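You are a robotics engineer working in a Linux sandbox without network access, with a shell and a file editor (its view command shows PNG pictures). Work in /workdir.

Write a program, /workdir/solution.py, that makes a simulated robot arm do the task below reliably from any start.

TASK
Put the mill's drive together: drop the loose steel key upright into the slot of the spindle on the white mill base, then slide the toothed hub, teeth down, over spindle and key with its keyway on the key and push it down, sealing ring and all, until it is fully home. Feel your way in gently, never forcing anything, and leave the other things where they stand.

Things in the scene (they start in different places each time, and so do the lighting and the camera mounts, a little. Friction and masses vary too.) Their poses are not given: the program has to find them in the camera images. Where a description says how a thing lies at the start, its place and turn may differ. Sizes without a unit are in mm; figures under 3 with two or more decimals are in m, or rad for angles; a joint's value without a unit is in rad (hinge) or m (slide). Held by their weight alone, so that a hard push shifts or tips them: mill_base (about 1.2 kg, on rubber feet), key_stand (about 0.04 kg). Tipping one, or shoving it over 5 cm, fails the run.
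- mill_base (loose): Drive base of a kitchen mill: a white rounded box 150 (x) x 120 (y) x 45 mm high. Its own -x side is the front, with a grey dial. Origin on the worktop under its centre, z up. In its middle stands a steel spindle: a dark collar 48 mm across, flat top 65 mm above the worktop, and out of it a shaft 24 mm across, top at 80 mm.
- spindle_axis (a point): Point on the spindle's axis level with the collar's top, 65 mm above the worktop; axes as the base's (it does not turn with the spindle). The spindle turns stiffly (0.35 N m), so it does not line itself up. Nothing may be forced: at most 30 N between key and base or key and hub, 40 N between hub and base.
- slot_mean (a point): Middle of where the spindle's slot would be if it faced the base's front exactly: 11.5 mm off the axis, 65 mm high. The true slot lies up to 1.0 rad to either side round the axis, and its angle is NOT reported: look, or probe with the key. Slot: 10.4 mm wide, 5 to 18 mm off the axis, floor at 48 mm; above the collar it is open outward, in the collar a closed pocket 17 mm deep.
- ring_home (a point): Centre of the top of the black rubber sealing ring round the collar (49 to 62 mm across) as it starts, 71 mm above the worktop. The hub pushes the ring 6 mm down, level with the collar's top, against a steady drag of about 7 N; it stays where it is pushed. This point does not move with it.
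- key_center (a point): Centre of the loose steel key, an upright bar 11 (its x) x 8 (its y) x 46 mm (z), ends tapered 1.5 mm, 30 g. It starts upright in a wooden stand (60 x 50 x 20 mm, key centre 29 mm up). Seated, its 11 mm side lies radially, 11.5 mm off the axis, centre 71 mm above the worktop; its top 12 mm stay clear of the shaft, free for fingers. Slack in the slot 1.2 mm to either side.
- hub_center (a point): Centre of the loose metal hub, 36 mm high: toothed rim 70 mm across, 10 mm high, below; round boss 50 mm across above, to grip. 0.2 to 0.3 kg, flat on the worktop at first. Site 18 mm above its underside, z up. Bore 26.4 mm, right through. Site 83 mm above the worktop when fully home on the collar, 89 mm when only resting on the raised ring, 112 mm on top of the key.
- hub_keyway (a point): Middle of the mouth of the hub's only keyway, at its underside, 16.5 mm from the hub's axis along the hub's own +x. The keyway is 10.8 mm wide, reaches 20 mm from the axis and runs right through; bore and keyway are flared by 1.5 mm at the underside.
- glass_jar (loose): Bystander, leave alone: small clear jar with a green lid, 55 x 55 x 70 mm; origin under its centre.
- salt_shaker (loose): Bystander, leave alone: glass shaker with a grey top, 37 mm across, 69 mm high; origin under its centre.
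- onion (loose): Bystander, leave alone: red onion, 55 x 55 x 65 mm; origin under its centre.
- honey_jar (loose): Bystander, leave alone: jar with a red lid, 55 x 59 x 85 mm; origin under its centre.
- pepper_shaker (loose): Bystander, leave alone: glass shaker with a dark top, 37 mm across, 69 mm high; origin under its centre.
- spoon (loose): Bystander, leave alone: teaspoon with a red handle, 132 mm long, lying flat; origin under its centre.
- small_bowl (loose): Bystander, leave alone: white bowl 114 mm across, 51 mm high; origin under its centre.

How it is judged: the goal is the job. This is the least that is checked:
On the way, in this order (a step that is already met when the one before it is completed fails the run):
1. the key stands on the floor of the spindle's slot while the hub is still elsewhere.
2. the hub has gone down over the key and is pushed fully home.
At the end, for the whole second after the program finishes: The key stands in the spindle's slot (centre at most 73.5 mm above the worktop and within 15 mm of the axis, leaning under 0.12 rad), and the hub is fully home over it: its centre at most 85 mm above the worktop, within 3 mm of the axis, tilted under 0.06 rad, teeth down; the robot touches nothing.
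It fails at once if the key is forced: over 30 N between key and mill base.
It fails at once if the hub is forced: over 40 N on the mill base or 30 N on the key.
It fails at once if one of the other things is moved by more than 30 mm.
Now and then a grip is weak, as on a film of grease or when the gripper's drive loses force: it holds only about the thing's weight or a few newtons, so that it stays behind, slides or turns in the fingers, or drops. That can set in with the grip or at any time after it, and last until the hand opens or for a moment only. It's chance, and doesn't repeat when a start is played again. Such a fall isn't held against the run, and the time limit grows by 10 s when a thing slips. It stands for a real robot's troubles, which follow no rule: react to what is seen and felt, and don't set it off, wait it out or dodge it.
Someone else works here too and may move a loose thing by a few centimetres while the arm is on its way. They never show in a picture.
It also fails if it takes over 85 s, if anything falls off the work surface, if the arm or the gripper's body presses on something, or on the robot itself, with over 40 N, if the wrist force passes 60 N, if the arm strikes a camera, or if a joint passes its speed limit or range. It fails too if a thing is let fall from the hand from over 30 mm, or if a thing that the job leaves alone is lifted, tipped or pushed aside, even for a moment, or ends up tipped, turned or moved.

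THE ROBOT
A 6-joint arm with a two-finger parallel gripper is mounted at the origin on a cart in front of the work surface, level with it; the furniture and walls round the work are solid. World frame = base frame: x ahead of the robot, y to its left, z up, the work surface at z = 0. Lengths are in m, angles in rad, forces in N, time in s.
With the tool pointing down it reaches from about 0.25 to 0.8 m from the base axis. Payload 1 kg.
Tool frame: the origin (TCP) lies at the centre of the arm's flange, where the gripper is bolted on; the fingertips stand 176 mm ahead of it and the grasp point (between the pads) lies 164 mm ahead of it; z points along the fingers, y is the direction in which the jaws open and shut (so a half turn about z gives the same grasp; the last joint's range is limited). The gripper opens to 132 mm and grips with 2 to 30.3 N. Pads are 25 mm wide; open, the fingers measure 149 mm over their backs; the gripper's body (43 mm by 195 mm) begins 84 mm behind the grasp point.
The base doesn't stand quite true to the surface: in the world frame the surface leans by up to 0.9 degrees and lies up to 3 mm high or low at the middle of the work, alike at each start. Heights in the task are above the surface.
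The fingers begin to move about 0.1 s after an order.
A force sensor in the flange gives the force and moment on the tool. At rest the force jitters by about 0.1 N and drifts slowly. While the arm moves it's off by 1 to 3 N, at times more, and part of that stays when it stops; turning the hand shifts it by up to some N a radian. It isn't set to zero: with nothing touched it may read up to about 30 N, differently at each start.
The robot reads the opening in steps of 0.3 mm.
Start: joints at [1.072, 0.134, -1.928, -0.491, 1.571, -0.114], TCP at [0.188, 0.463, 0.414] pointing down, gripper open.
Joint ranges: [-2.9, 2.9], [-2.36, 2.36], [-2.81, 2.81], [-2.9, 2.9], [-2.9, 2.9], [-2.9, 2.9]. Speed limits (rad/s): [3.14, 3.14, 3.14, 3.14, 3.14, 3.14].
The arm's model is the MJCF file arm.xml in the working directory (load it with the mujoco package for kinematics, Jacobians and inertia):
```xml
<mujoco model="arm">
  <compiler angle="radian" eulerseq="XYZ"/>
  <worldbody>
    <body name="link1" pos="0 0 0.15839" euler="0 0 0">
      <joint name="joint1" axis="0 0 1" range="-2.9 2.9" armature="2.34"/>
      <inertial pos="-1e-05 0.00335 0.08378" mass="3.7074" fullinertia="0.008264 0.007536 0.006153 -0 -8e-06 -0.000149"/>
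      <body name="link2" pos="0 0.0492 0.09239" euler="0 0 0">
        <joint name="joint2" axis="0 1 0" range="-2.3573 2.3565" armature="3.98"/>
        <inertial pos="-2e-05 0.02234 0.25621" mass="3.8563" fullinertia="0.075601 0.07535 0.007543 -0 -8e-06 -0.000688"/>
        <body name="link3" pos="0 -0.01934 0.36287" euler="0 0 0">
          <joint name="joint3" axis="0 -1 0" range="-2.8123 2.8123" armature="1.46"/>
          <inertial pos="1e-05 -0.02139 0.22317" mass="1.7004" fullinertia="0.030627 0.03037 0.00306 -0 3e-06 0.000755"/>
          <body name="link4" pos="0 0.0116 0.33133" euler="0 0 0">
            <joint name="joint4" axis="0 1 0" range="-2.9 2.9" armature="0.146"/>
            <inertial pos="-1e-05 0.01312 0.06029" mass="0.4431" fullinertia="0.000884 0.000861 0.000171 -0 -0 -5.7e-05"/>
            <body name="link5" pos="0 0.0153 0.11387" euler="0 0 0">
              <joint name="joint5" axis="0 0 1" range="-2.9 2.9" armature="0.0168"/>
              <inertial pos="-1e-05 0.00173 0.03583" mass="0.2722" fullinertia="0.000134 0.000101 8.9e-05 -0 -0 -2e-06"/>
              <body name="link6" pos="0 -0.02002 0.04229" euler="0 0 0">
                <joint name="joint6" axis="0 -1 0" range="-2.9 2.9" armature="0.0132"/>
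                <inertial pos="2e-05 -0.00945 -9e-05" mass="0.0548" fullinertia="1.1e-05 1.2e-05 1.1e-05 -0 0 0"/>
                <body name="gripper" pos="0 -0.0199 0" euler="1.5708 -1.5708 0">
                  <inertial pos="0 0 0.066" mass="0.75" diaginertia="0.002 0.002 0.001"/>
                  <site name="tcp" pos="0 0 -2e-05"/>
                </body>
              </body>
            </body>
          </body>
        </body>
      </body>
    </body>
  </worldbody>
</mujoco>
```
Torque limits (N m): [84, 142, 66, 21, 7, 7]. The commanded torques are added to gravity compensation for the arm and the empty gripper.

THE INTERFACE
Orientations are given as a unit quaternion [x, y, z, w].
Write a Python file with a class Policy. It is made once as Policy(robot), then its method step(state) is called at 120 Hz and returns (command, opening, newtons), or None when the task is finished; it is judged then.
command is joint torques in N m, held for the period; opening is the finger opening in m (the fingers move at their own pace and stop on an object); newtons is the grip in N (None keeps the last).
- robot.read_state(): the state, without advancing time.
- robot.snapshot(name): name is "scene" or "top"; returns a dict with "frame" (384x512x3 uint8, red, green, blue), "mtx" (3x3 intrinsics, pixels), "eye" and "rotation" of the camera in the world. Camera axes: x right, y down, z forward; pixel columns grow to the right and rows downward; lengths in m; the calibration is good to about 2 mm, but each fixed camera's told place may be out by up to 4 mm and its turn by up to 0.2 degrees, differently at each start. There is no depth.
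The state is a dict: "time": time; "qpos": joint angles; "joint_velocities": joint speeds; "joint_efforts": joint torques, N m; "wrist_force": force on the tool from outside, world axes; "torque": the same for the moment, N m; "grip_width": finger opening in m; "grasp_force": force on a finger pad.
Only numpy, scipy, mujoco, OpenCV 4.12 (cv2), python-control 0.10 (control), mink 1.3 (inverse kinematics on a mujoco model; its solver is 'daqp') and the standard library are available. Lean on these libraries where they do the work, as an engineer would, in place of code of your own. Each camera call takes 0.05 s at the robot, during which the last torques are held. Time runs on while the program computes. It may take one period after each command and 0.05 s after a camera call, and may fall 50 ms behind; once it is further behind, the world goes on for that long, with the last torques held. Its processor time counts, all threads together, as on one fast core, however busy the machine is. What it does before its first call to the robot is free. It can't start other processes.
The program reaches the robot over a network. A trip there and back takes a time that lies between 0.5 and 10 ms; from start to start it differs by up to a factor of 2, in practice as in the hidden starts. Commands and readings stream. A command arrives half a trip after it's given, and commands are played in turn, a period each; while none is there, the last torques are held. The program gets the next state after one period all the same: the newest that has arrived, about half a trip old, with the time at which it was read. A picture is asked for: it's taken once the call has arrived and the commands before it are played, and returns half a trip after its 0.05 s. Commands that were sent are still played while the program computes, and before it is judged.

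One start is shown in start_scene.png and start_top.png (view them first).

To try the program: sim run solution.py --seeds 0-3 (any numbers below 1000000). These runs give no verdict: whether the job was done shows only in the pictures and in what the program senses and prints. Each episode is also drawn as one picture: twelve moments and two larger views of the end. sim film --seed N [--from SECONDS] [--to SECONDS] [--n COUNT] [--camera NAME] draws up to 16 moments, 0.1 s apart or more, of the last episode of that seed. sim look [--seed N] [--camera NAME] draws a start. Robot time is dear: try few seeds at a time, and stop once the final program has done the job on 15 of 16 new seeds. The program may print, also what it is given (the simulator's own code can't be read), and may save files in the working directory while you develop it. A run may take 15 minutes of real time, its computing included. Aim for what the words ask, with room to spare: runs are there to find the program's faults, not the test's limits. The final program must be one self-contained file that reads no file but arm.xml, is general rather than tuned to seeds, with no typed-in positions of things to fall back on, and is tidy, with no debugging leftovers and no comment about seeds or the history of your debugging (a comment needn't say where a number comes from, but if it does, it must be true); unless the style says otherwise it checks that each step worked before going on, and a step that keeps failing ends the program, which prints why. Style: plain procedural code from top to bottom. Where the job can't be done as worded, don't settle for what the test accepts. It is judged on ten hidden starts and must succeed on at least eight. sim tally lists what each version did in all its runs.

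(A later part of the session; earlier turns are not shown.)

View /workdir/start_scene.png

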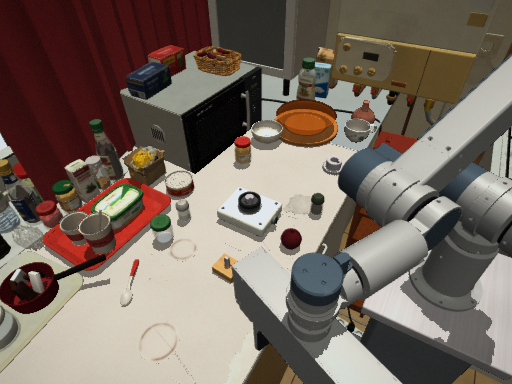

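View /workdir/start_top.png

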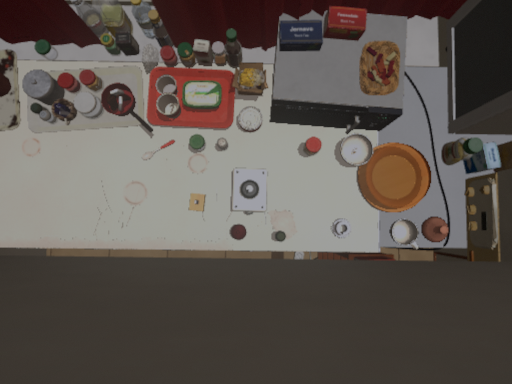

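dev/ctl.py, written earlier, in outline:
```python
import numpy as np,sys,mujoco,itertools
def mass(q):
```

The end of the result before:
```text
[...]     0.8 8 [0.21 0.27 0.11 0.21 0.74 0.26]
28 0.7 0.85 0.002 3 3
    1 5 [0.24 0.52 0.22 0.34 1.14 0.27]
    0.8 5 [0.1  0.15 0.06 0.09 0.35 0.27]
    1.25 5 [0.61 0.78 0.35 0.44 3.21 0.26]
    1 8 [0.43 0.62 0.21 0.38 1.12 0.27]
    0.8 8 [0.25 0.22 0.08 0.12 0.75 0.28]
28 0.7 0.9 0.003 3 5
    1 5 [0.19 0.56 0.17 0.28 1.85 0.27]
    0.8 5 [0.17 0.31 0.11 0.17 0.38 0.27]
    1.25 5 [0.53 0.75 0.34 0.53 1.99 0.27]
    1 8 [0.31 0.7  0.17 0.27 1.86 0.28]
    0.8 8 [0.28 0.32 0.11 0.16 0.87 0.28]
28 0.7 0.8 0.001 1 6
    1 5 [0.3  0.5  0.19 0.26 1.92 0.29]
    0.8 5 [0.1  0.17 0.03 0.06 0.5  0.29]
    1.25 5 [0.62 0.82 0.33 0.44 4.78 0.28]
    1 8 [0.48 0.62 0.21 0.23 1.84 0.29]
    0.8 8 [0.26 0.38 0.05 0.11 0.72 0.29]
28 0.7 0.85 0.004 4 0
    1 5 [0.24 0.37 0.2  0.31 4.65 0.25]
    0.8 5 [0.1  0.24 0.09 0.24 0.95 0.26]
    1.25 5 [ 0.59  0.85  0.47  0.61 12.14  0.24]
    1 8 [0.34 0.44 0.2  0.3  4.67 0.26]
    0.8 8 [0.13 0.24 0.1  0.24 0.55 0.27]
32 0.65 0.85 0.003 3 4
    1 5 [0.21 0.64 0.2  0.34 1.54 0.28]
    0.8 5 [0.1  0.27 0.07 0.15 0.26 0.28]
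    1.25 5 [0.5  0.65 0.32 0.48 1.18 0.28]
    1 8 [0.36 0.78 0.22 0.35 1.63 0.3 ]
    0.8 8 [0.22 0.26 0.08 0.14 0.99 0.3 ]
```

```bash
cd /workdir; cat > dev/ctl2.py <<'E'
import sys;sys.path.insert(0,'dev')
from ctl import *
for c in [(36,.65,.9,.004,5,0),(36,.65,.9,.004,5,2),(36,.65,.95,.004,10,0),(36,.65,.95,.006,15,1),(40,.6,.9,.004,10,1),(32,.7,1,.006,12,0)]:
    print(c)
    for scale,delay in((1,2),(.8,2),(1.25,2),(1,5),(.8,5),(.8,7)): print('   ',scale,delay,sim(*c,scale,delay))
E
python dev/ctl2.py
```

```text
(36, 0.65, 0.9, 0.004, 5, 0)
    1 2 [0.1  0.2  0.11 0.2  1.76 0.31]
    0.8 2 [0.1  0.23 0.09 0.23 0.26 0.32]
    1.25 2 [0.3  0.49 0.27 0.42 6.01 0.31]
    1 5 [0.13 0.19 0.11 0.19 1.78 0.3 ]
    0.8 5 [0.11 0.2  0.09 0.2  0.41 0.31]
    0.8 7 [0.14 0.24 0.1  0.21 0.64 0.33]
(36, 0.65, 0.9, 0.004, 5, 2)
    1 2 [0.1  0.28 0.16 0.25 1.14 0.32]
    0.8 2 [0.1  0.2  0.09 0.2  0.6  0.32]
    1.25 2 [0.29 0.55 0.28 0.38 2.13 0.31]
    1 5 [0.14 0.3  0.16 0.23 1.14 0.3 ]
    0.8 5 [0.14 0.22 0.09 0.18 0.7  0.31]
    0.8 7 [0.2  0.27 0.1  0.17 0.77 0.33]
(36, 0.65, 0.95, 0.004, 10, 0)
    1 2 [0.07 0.15 0.07 0.15 1.21 0.32]
    0.8 2 [0.14 0.17 0.09 0.16 0.25 0.35]
    1.25 2 [0.27 0.39 0.22 0.32 5.15 0.3 ]
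    1 5 [0.09 0.12 0.07 0.12 1.23 0.3 ]
    0.8 5 [0.15 0.2  0.09 0.15 1.35 0.33]
    0.8 7 [0.19 0.27 0.1  0.16 3.1  0.35]
(36, 0.65, 0.95, 0.006, 15, 1)
    1 2 [0.06 0.21 0.11 0.2  1.13 0.33]
    0.8 2 [0.14 0.2  0.09 0.18 0.35 0.33]
    1.25 2 [0.26 0.43 0.22 0.29 4.24 0.31]
    1 5 [0.11 0.2  0.1  0.2  1.25 0.3 ]
    0.8 5 [0.22 0.21 0.09 0.17 1.27 0.32]
    0.8 7 [0.29 0.33 0.11 0.15 3.73 0.37]
(40, 0.6, 0.9, 0.004, 10, 1)
    1 2 [0.09 0.16 0.1  0.16 1.14 0.32]
    0.8 2 [0.08 0.15 0.07 0.15 0.29 0.33]
    1.25 2 [0.26 0.45 0.21 0.28 3.93 0.32]
    1 5 [0.13 0.17 0.1  0.13 0.98 0.31]
    0.8 5 [0.13 0.17 0.07 0.14 0.42 0.32]
    0.8 7 [0.35 0.34 0.11 0.15 2.56 0.42]
(32, 0.7, 1, 0.006, 12, 0)
    1 2 [0.05 0.24 0.09 0.24 0.39 0.31]
    0.8 2 [0.22 0.25 0.13 0.19 0.36 0.32]
    1.25 2 [0.27 0.46 0.25 0.39 6.61 0.29]
    1 5 [0.08 0.21 0.08 0.21 0.36 0.29]
    0.8 5 [0.27 0.28 0.14 0.27 1.87 0.32]
    0.8 7 [0.36 0.41 0.17 0.39 3.45 0.35]
```

```bash
cd /workdir; cat > dev/probe2.py <<'E'
import numpy as np, pickle, mujoco, glob
from scipy.spatial.transform import Rotation as Rot
m=mujoco.MjModel.from_xml_path('arm.xml'); m.opt.gravity[:]=0; d=mujoco.MjData(m)
DT=1/120
FC=np.array([4.0,7.25,3.17,.8,.3,.295]);FV=np.array([3.1,4.4,2.1,.3,.25,.23])
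def fk(q,v=None):
    d.qpos[:]=q; d.qvel[:]=0 if v is None else v; mujoco.mj_forward(m,d)
    R=d.site_xmat[0].reshape(3,3).copy(); p=d.site_xpos[0]+0.176*R[:,2]
    J=np.zeros((6,6)); mujoco.mj_jac(m,d,J[:3],J[3:],p,m.site_bodyid[0]); return p,R,J
def down(y,r=0): return Rot.from_euler('xz',[r,y]).as_matrix()@np.diag([1.,-1,-1])
def ik(p,R,q):
    for _ in range(2):
        p0,R0,J=fk(q); q=q+np.linalg.solve(J,np.r_[p-p0,Rot.from_matrix(R@R0.T).as_rotvec()])
    return q
class Policy:
    def __init__(s,r):
        s.r=r; s.g=s.run(); s.log=[]; s.pics=[]; s.open=0.132
    def step(s,st):
        s.st=st
        return next(s.g,None)
    def tick(s):
        st=s.st; qn=ik(s.p,s.R,s.qd); vd=(qn-s.qd)/DT; ad=(vd-s.vd)/DT; s.qd=qn; s.vd=vd
        q,v=st['qpos'],st['joint_velocities']; fk(q,v)
        e=qn-1.5*DT*vd-q; w=36; tau=np.zeros(6)
        mujoco.mj_mulM(m,d,tau,ad+w*w*e+1.3*w*(vd-DT*ad-v))
        tau+=d.qfrc_bias+FV*vd+.92*FC*np.clip((vd+10*e)/.004,-1,1)
        s.log.append(np.r_[st['time'],q,v,st['joint_efforts'],st['wrist_force'],st['torque'],st['grip_width'],st['grasp_force'],qn,tau,s.open])
        return tau,s.open,10
    def move(s,p,yaw,T,roll=0):
        p0,y0=s.p.copy(),s.yaw; n=int(T/DT)
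        for i in range(1,n+1):
            u=i/n; u=u**3*(10-15*u+6*u*u)
            s.p=p0+u*(np.array(p)-p0); s.yaw=y0+u*(yaw-y0); s.R=down(s.yaw,roll*np.sin(np.pi*u)**2); yield s.tick()
    def wait(s,T):
        for i in range(int(T/DT)): yield s.tick()
    def snap(s):
        yield np.zeros(6),s.open,10
        s.pics.append((s.st['qpos'],s.st['grip_width'],s.r.snapshot('top'),s.r.snapshot('scene')))
    def run(s):
        s.qd=s.st['qpos'].copy(); s.vd=np.zeros(6); s.p,s.R,_=fk(s.qd); s.yaw=np.arctan2(s.R[1,0],s.R[0,0])
        s.R=down(s.yaw); s.qd=ik(s.p,s.R,s.qd)
        yield from s.snap()
        yield from s.move([0.25,0.05,0.30],0,1.5,0.1); yield from s.wait(0.15)
        yield from s.snap()
        n=len(glob.glob('data/set_*.pkl'))
        import os
        pickle.dump((np.array(s.log),s.pics),open('data/set_%s.pkl'%('%.5f'%s.pics[0][2]['eye'][0])[2:],'wb'))
        print('%.5f'%s.pics[0][2]['eye'][0])
E
sim run dev/probe2.py --seeds 0-15 | grep -v drawn; ls data
```

```text
seed 0: ran (3.2 s)
  peaks (forces smoothed over 0.04 s; joint_speed as a share of its limit): {'wrist_N': 0.96, 'joint_speed': 0.45}
  printed:
    0.42651
seed 1: ran (3.18 s)
  peaks (forces smoothed over 0.04 s; joint_speed as a share of its limit): {'wrist_N': 0.96, 'joint_speed': 0.45}
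  printed:
    0.42878
seed 2: ran (3.18 s)
  peaks (forces smoothed over 0.04 s; joint_speed as a share of its limit): {'wrist_N': 0.96, 'joint_speed': 0.45}
  printed:
    0.41310
seed 3: ran (3.17 s)
  peaks (forces smoothed over 0.04 s; joint_speed as a share of its limit): {'wrist_N': 0.96, 'joint_speed': 0.45}
  printed:
    0.42862
seed 4: ran (3.17 s)
  peaks (forces smoothed over 0.04 s; joint_speed as a share of its limit): {'wrist_N': 0.96, 'joint_speed': 0.45}
  printed:
    0.43058
seed 5: ran (3.17 s)
  peaks (forces smoothed over 0.04 s; joint_speed as a share of its limit): {'wrist_N': 0.97, 'joint_speed': 0.45}
  printed:
    0.40416
seed 6: ran (3.2 s)
  peaks (forces smoothed over 0.04 s; joint_speed as a share of its limit): {'wrist_N': 0.97, 'joint_speed': 0.45}
  printed:
    0.41282
seed 7: ran (3.2 s)
  peaks (forces smoothed over 0.04 s; joint_speed as a share of its limit): {'wrist_N': 0.98, 'joint_speed': 0.45}
  printed:
    0.43063
seed 8: ran (3.18 s)
  peaks (forces smoothed over 0.04 s; joint_speed as a share of its limit): {'wrist_N': 0.96, 'joint_speed': 0.45}
  printed:
    0.40314
seed 9: ran (3.18 s)
  peaks (forces smoothed over 0.04 s; joint_speed as a share of its limit): {'wrist_N': 0.97, 'joint_speed': 0.45}
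  printed:
    0.40052
seed 10: ran (3.18 s)
  peaks (forces smoothed over 0.04 s; joint_speed as a share of its limit): {'wrist_N': 0.96, 'joint_speed': 0.45}
  printed:
    0.41659
seed 11: ran (3.18 s)
  peaks (forces smoothed over 0.04 s; joint_speed as a share of its limit): {'wrist_N': 0.96, 'joint_speed': 0.45}
  printed:
    0.40638
seed 12: ran (3.18 s)
  peaks (forces smoothed over 0.04 s; joint_speed as a share of its limit): {'wrist_N': 0.96, 'joint_speed': 0.45}
  printed:
    0.40978
seed 13: ran (3.17 s)
  peaks (forces smoothed over 0.04 s; joint_speed as a share of its limit): {'wrist_N': 0.96, 'joint_speed': 0.45}
  printed:
    0.42810
seed 14: ran (3.2 s)
  peaks (forces smoothed over 0.04 s; joint_speed as a share of its limit): {'wrist_N': 0.97, 'joint_speed': 0.45}
  printed:
    0.40441
seed 15: ran (3.2 s)
  peaks (forces smoothed over 0.04 s; joint_speed as a share of its limit): {'wrist_N': 0.97, 'joint_speed': 0.45}
  printed:
    0.40679
16 run
p0.pkl
p1.pkl
set_40052.pkl
set_40314.pkl
set_40416.pkl
set_40441.pkl
set_40638.pkl
set_40679.pkl
set_40978.pkl
set_41282.pkl
set_41310.pkl
set_41659.pkl
set_42651.pkl
set_42810.pkl
set_42862.pkl
set_42878.pkl
set_43058.pkl
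set_43063.pkl
```

```bash
cd /workdir; i=0; for n in 42651 42878 41310 42862 43058 40416 41282 43063 40314 40052 41659 40638 40978 42810 40441 40679; do mv data/set_$n.pkl data/s$i.pkl; i=$((i+1)); done
cat > dev/view2.py <<'E'
import pickle,numpy as np,cv2,sys,mujoco
sys.path.insert(0,'dev'); from probe2 import fk,m,d
np.set_printoptions(precision=2,suppress=True,linewidth=150)
T=[];S=[]
for s in range(16):
    L,P=pickle.load(open(f'data/s{s}.pkl','rb'))
    t=L[:,0];q=L[:,1:7];v=L[:,7:13];tau=L[:,33:39];qd=L[:,27:33]
    ID=[]
    for i in range(len(t)-1):
        d.qpos[:]=q[i];d.qvel[:]=v[i];d.qacc[:]=(v[i+1]-v[i])*120;mujoco.mj_inverse(m,d);ID.append(d.qfrc_inverse.copy())
    ID=np.array(ID);o=[]
    for j in range(6):
        k=np.array([i for i in range(2,len(t)-1) if abs(v[i,j])>.004 and v[i,j]*v[i+1,j]>0])
        o.append(np.linalg.lstsq(np.c_[np.sign(v[k,j]),v[k,j]],(tau[k,j]+tau[k-1,j])/2-ID[k,j],rcond=None)[0])
    print(s,np.array(o).T.ravel(),(fk(q[-1])[0]-fk(qd[-1])[0])*1e3,P[0][2]['mtx'][0,0].round())
    T.append(cv2.resize(P[1][2]['frame'][115:265,135:385],None,fx=2,fy=2,interpolation=cv2.INTER_CUBIC));S.append(cv2.resize(P[1][3]['frame'][100:384,100:400],None,fx=1.6,fy=1.6,interpolation=cv2.INTER_CUBIC))
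for n,X in(('a',T),('b',S)): cv2.imwrite(f'/tmp/{n}.png',np.vstack([np.hstack(X[i:i+4]) for i in range(0,16,4)])[...,::-1])
E
python dev/view2.py
```

View /tmp/a.png

View /tmp/b.png

```text
0 [4.15 7.3  3.26 0.79 0.34 0.29 2.79 3.82 1.69 0.32 0.31 0.25] [ 0.04  0.36 -0.05] 386.0
1 [3.88 6.91 3.22 0.8  0.34 0.3  3.17 4.53 1.92 0.31 0.33 0.25] [ 0.06  0.36 -0.05] 386.0
2 [3.89 6.89 3.22 0.8  0.34 0.3  3.16 4.55 1.92 0.31 0.32 0.25] [ 0.05  0.36 -0.06] 386.0
3 [3.88 6.89 3.23 0.8  0.34 0.3  3.17 4.55 1.91 0.31 0.32 0.25] [ 0.05  0.36 -0.05] 386.0
4 [3.88 6.9  3.23 0.8  0.34 0.3  3.17 4.54 1.91 0.31 0.33 0.25] [ 0.06  0.36 -0.05] 386.0
5 [3.87 6.89 3.23 0.8  0.34 0.3  3.18 4.55 1.9  0.31 0.33 0.25] [ 0.06  0.38 -0.05] 386.0
6 [4.14 7.31 3.25 0.79 0.33 0.29 2.81 3.82 1.69 0.32 0.33 0.25] [ 0.05  0.36 -0.05] 386.0
7 [4.14 7.29 3.26 0.79 0.33 0.29 2.8  3.83 1.69 0.31 0.33 0.25] [ 0.04  0.36 -0.06] 386.0
8 [3.88 6.9  3.23 0.8  0.34 0.3  3.17 4.54 1.91 0.31 0.33 0.25] [ 0.06  0.34 -0.05] 386.0
9 [3.88 6.9  3.24 0.8  0.34 0.3  3.17 4.54 1.9  0.31 0.33 0.25] [ 0.05  0.35 -0.06] 386.0
10 [3.87 6.9  3.23 0.8  0.34 0.3  3.17 4.54 1.9  0.31 0.32 0.25] [ 0.06  0.36 -0.06] 386.0
11 [3.87 6.89 3.23 0.8  0.34 0.3  3.18 4.55 1.9  0.31 0.32 0.25] [ 0.05  0.37 -0.06] 386.0
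12 [3.86 6.9  3.23 0.8  0.34 0.3  3.19 4.54 1.9  0.31 0.32 0.25] [ 0.06  0.37 -0.05] 386.0
13 [3.88 6.9  3.22 0.8  0.34 0.3  3.17 4.54 1.91 0.31 0.33 0.25] [ 0.05  0.39 -0.05] 386.0
14 [4.14 7.29 3.27 0.79 0.34 0.29 2.81 3.84 1.67 0.31 0.31 0.25] [ 0.05  0.36 -0.05] 386.0
15 [4.14 7.29 3.25 0.79 0.34 0.29 2.81 3.83 1.69 0.31 0.33 0.25] [ 0.04  0.36 -0.06] 386.0
```

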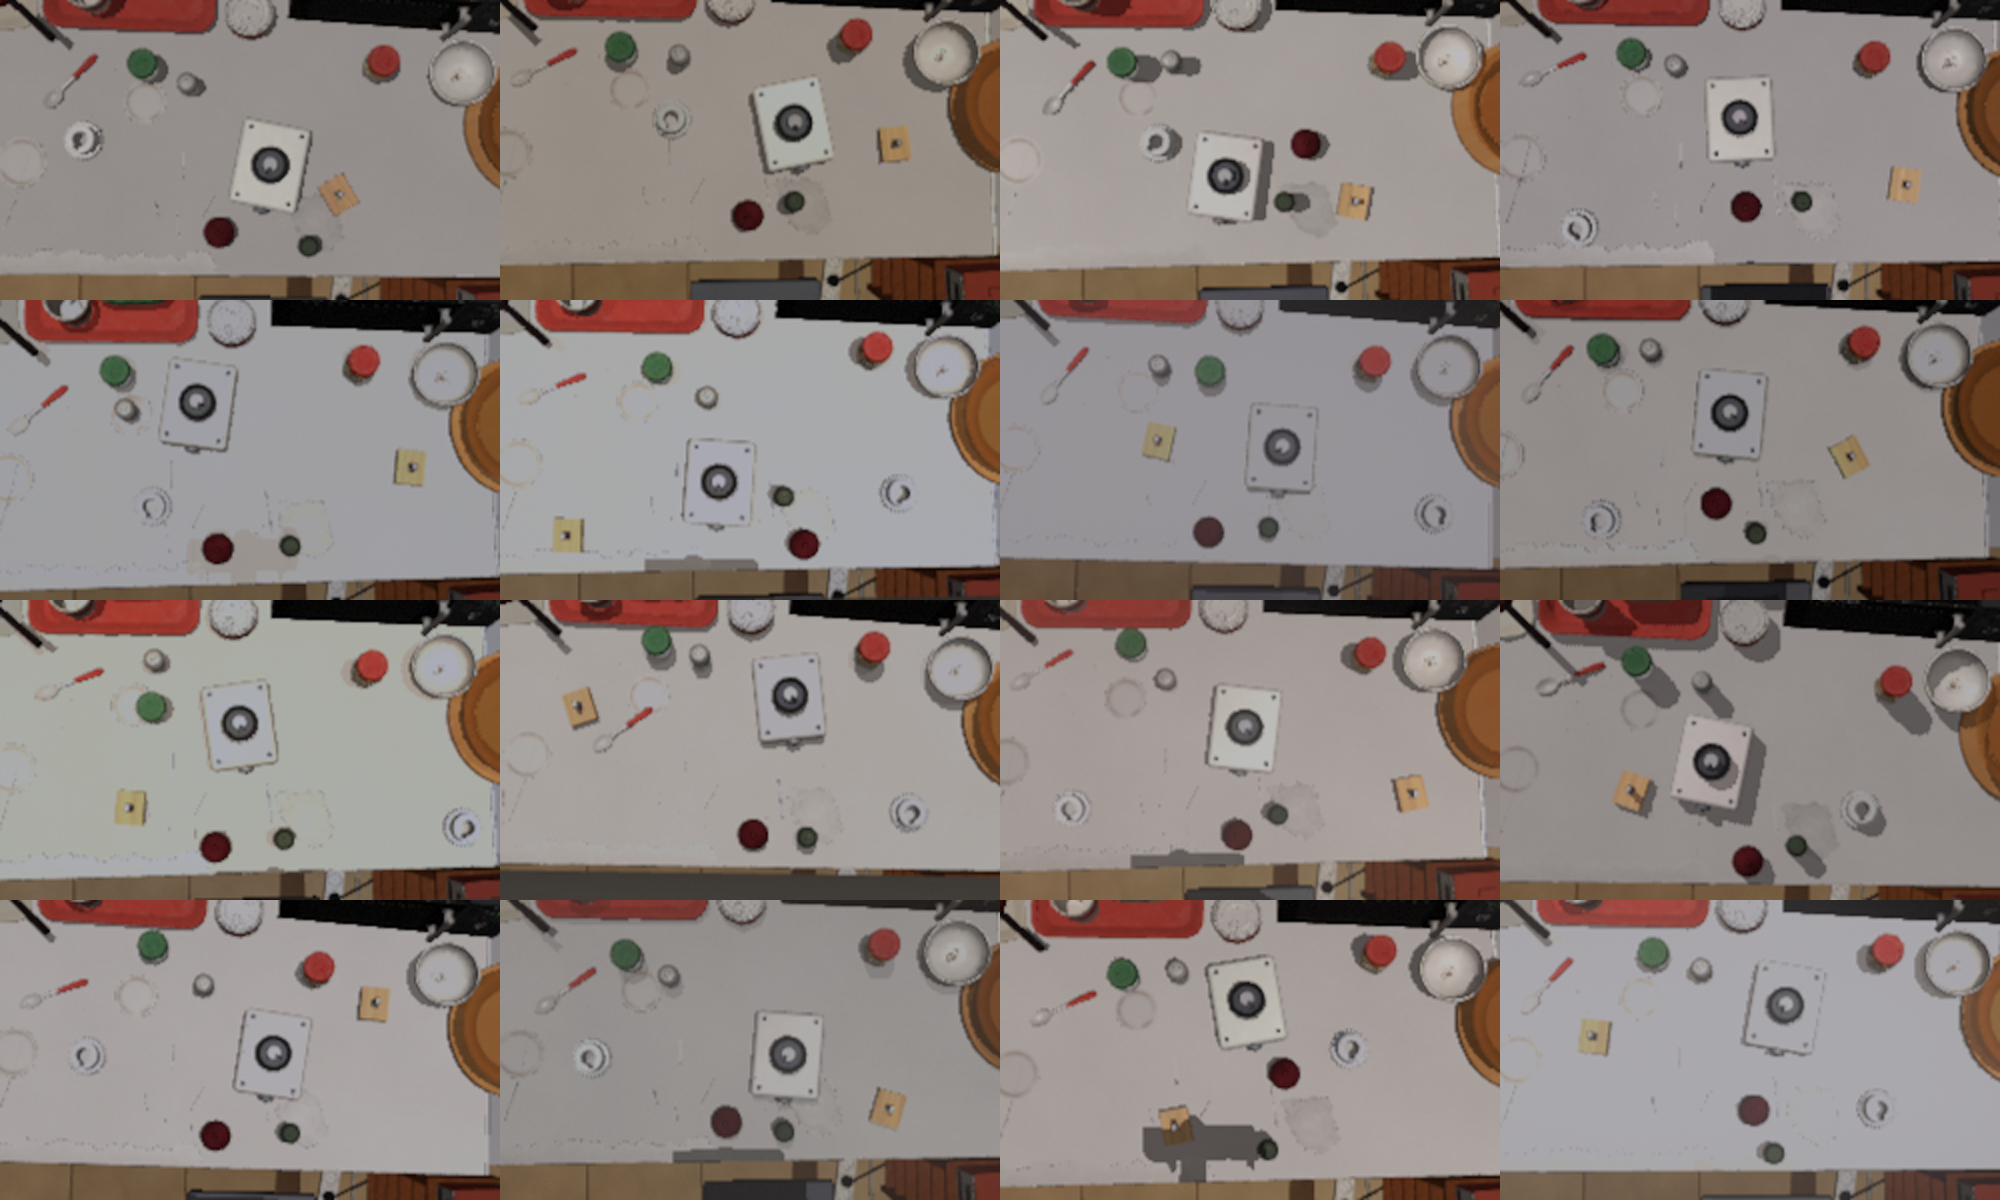

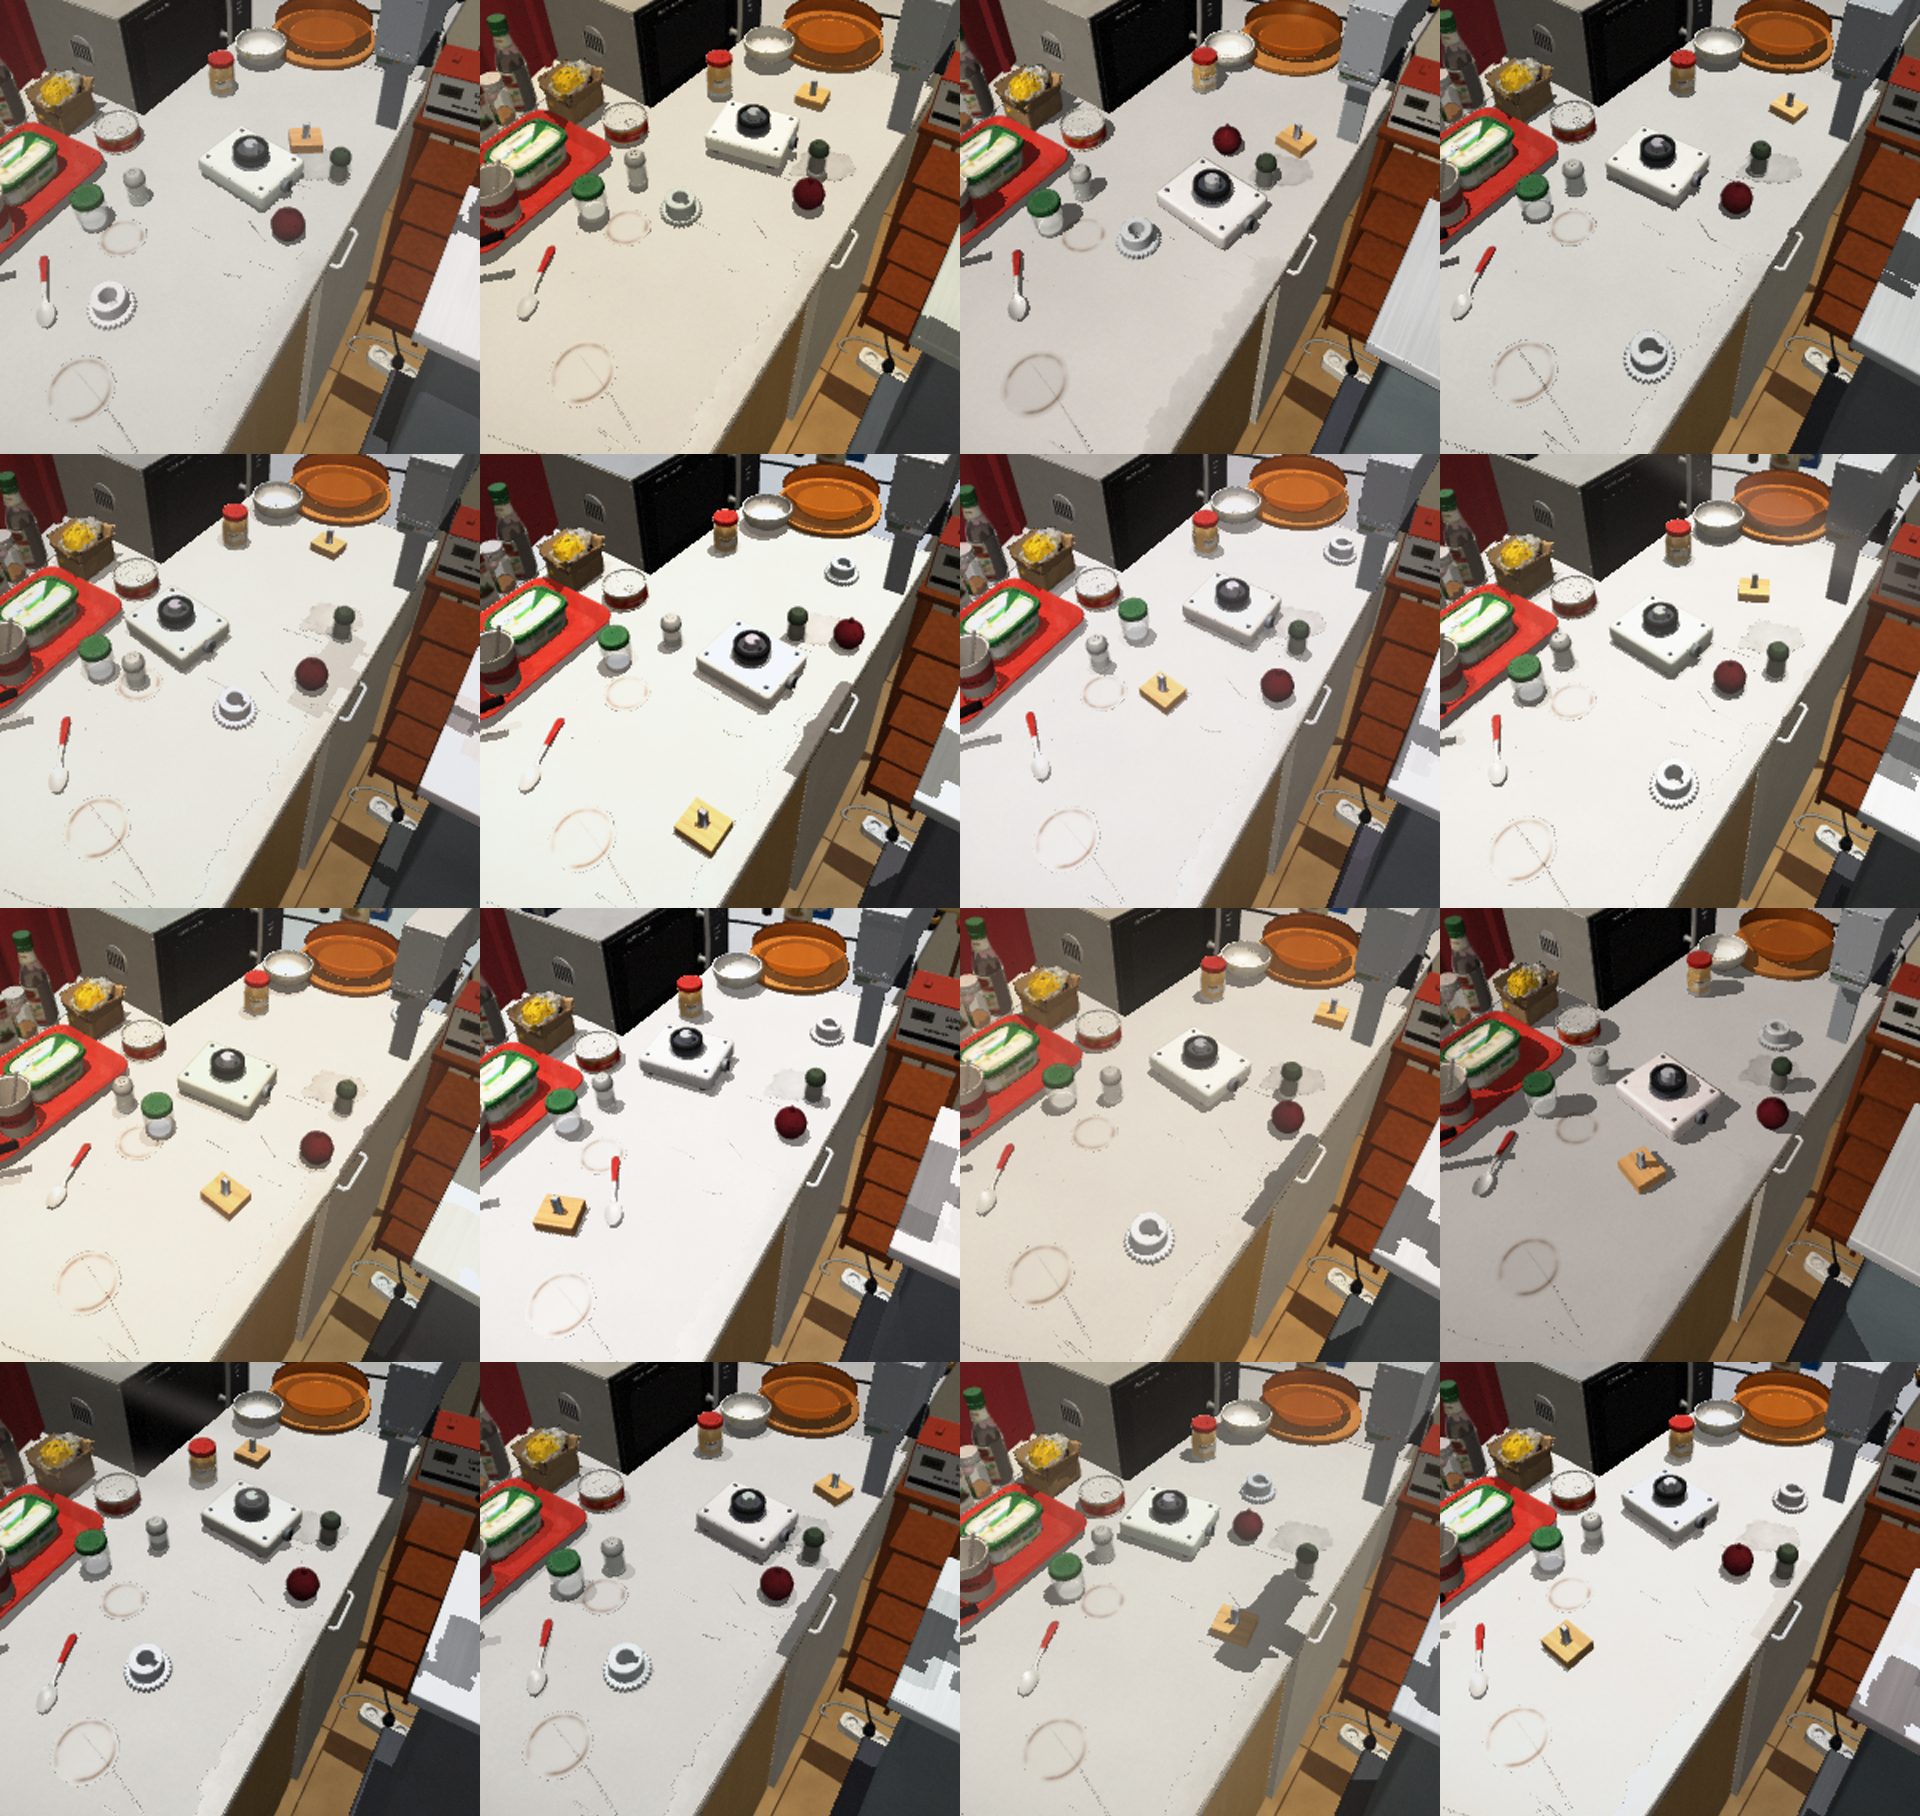

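```bash
cd /workdir; cat > dev/view3.py <<'E'
import pickle,numpy as np,cv2
from scipy.spatial.transform import Rotation as Rot
hub=[(83,140),(672,120),(1157,143),(1578,228),(153,506),(897,493),(1434,513),(1601,520),(461,827),(908,812),(1071,808),(1861,809),(87,1056),(591,1057),(1348,1048),(1875,1108)]
base=[(270,165),(793,122),(1225,175),(1740,117),(197,402),(718,482),(1282,447),(1729,412),(240,723),(790,695),(1245,728),(1711,762),(273,1053),(787,1055),(1246,999),(1785,1005)]
st=[(339,194),(894,144),(1355,201),(1905,184),(410,467),(568,535),(1159,441),(1849,456),(130,807),(580,707),(1411,793),(1633,791),(374,1004),(888,1109),(1176,1125),(1594,1037)]
out={}
for name,U,z,h in(('hub',hub,.02,20),('base',base,.065,16),('stand',st,.02,20)):
  rows=[];out[name]=[]
  for s in range(16):
    L,P=pickle.load(open(f'data/s{s}.pkl','rb'));c=P[1][2]
    u=np.array([U[s][0]%500/2+135,U[s][1]%300/2+115,1]);r=Rot.from_quat(c['rotation']).apply(np.linalg.solve(c['mtx'],u));p=c['eye']+r*(z-c['eye'][2])/r[2]
    out[name].append(p)
    im=[]
    for c in P[1][2:]:
        x=c['mtx']@Rot.from_quat(c['rotation']).inv().apply(p-c['eye']);a,b=(x[:2]/x[2]).round().astype(int)
        im.append(cv2.resize(c['frame'][b-h:b+h,a-h:a+h],(240,240),interpolation=cv2.INTER_NEAREST))
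    rows.append(np.hstack(im))
  cv2.imwrite(f'/tmp/{name}.png',np.vstack([np.hstack(rows[i:i+4]) for i in range(0,16,4)])[...,::-1])
  print(name,np.min(out[name],0),np.max(out[name],0))
pickle.dump(out,open('data/rough.pkl','wb'))
E
python dev/view3.py
```

View /tmp/hub.png

View /tmp/base.png

View /tmp/stand.png

```text
hub [ 0.3691145  -0.35613805  0.02      ] [0.54845378 0.33694721 0.02      ]
base [ 0.45628713 -0.05359726  0.065     ] [0.61304133 0.10671556 0.065     ]
stand [ 0.3683893  -0.28356379  0.02      ] [0.60384772 0.35180796 0.02      ]
```

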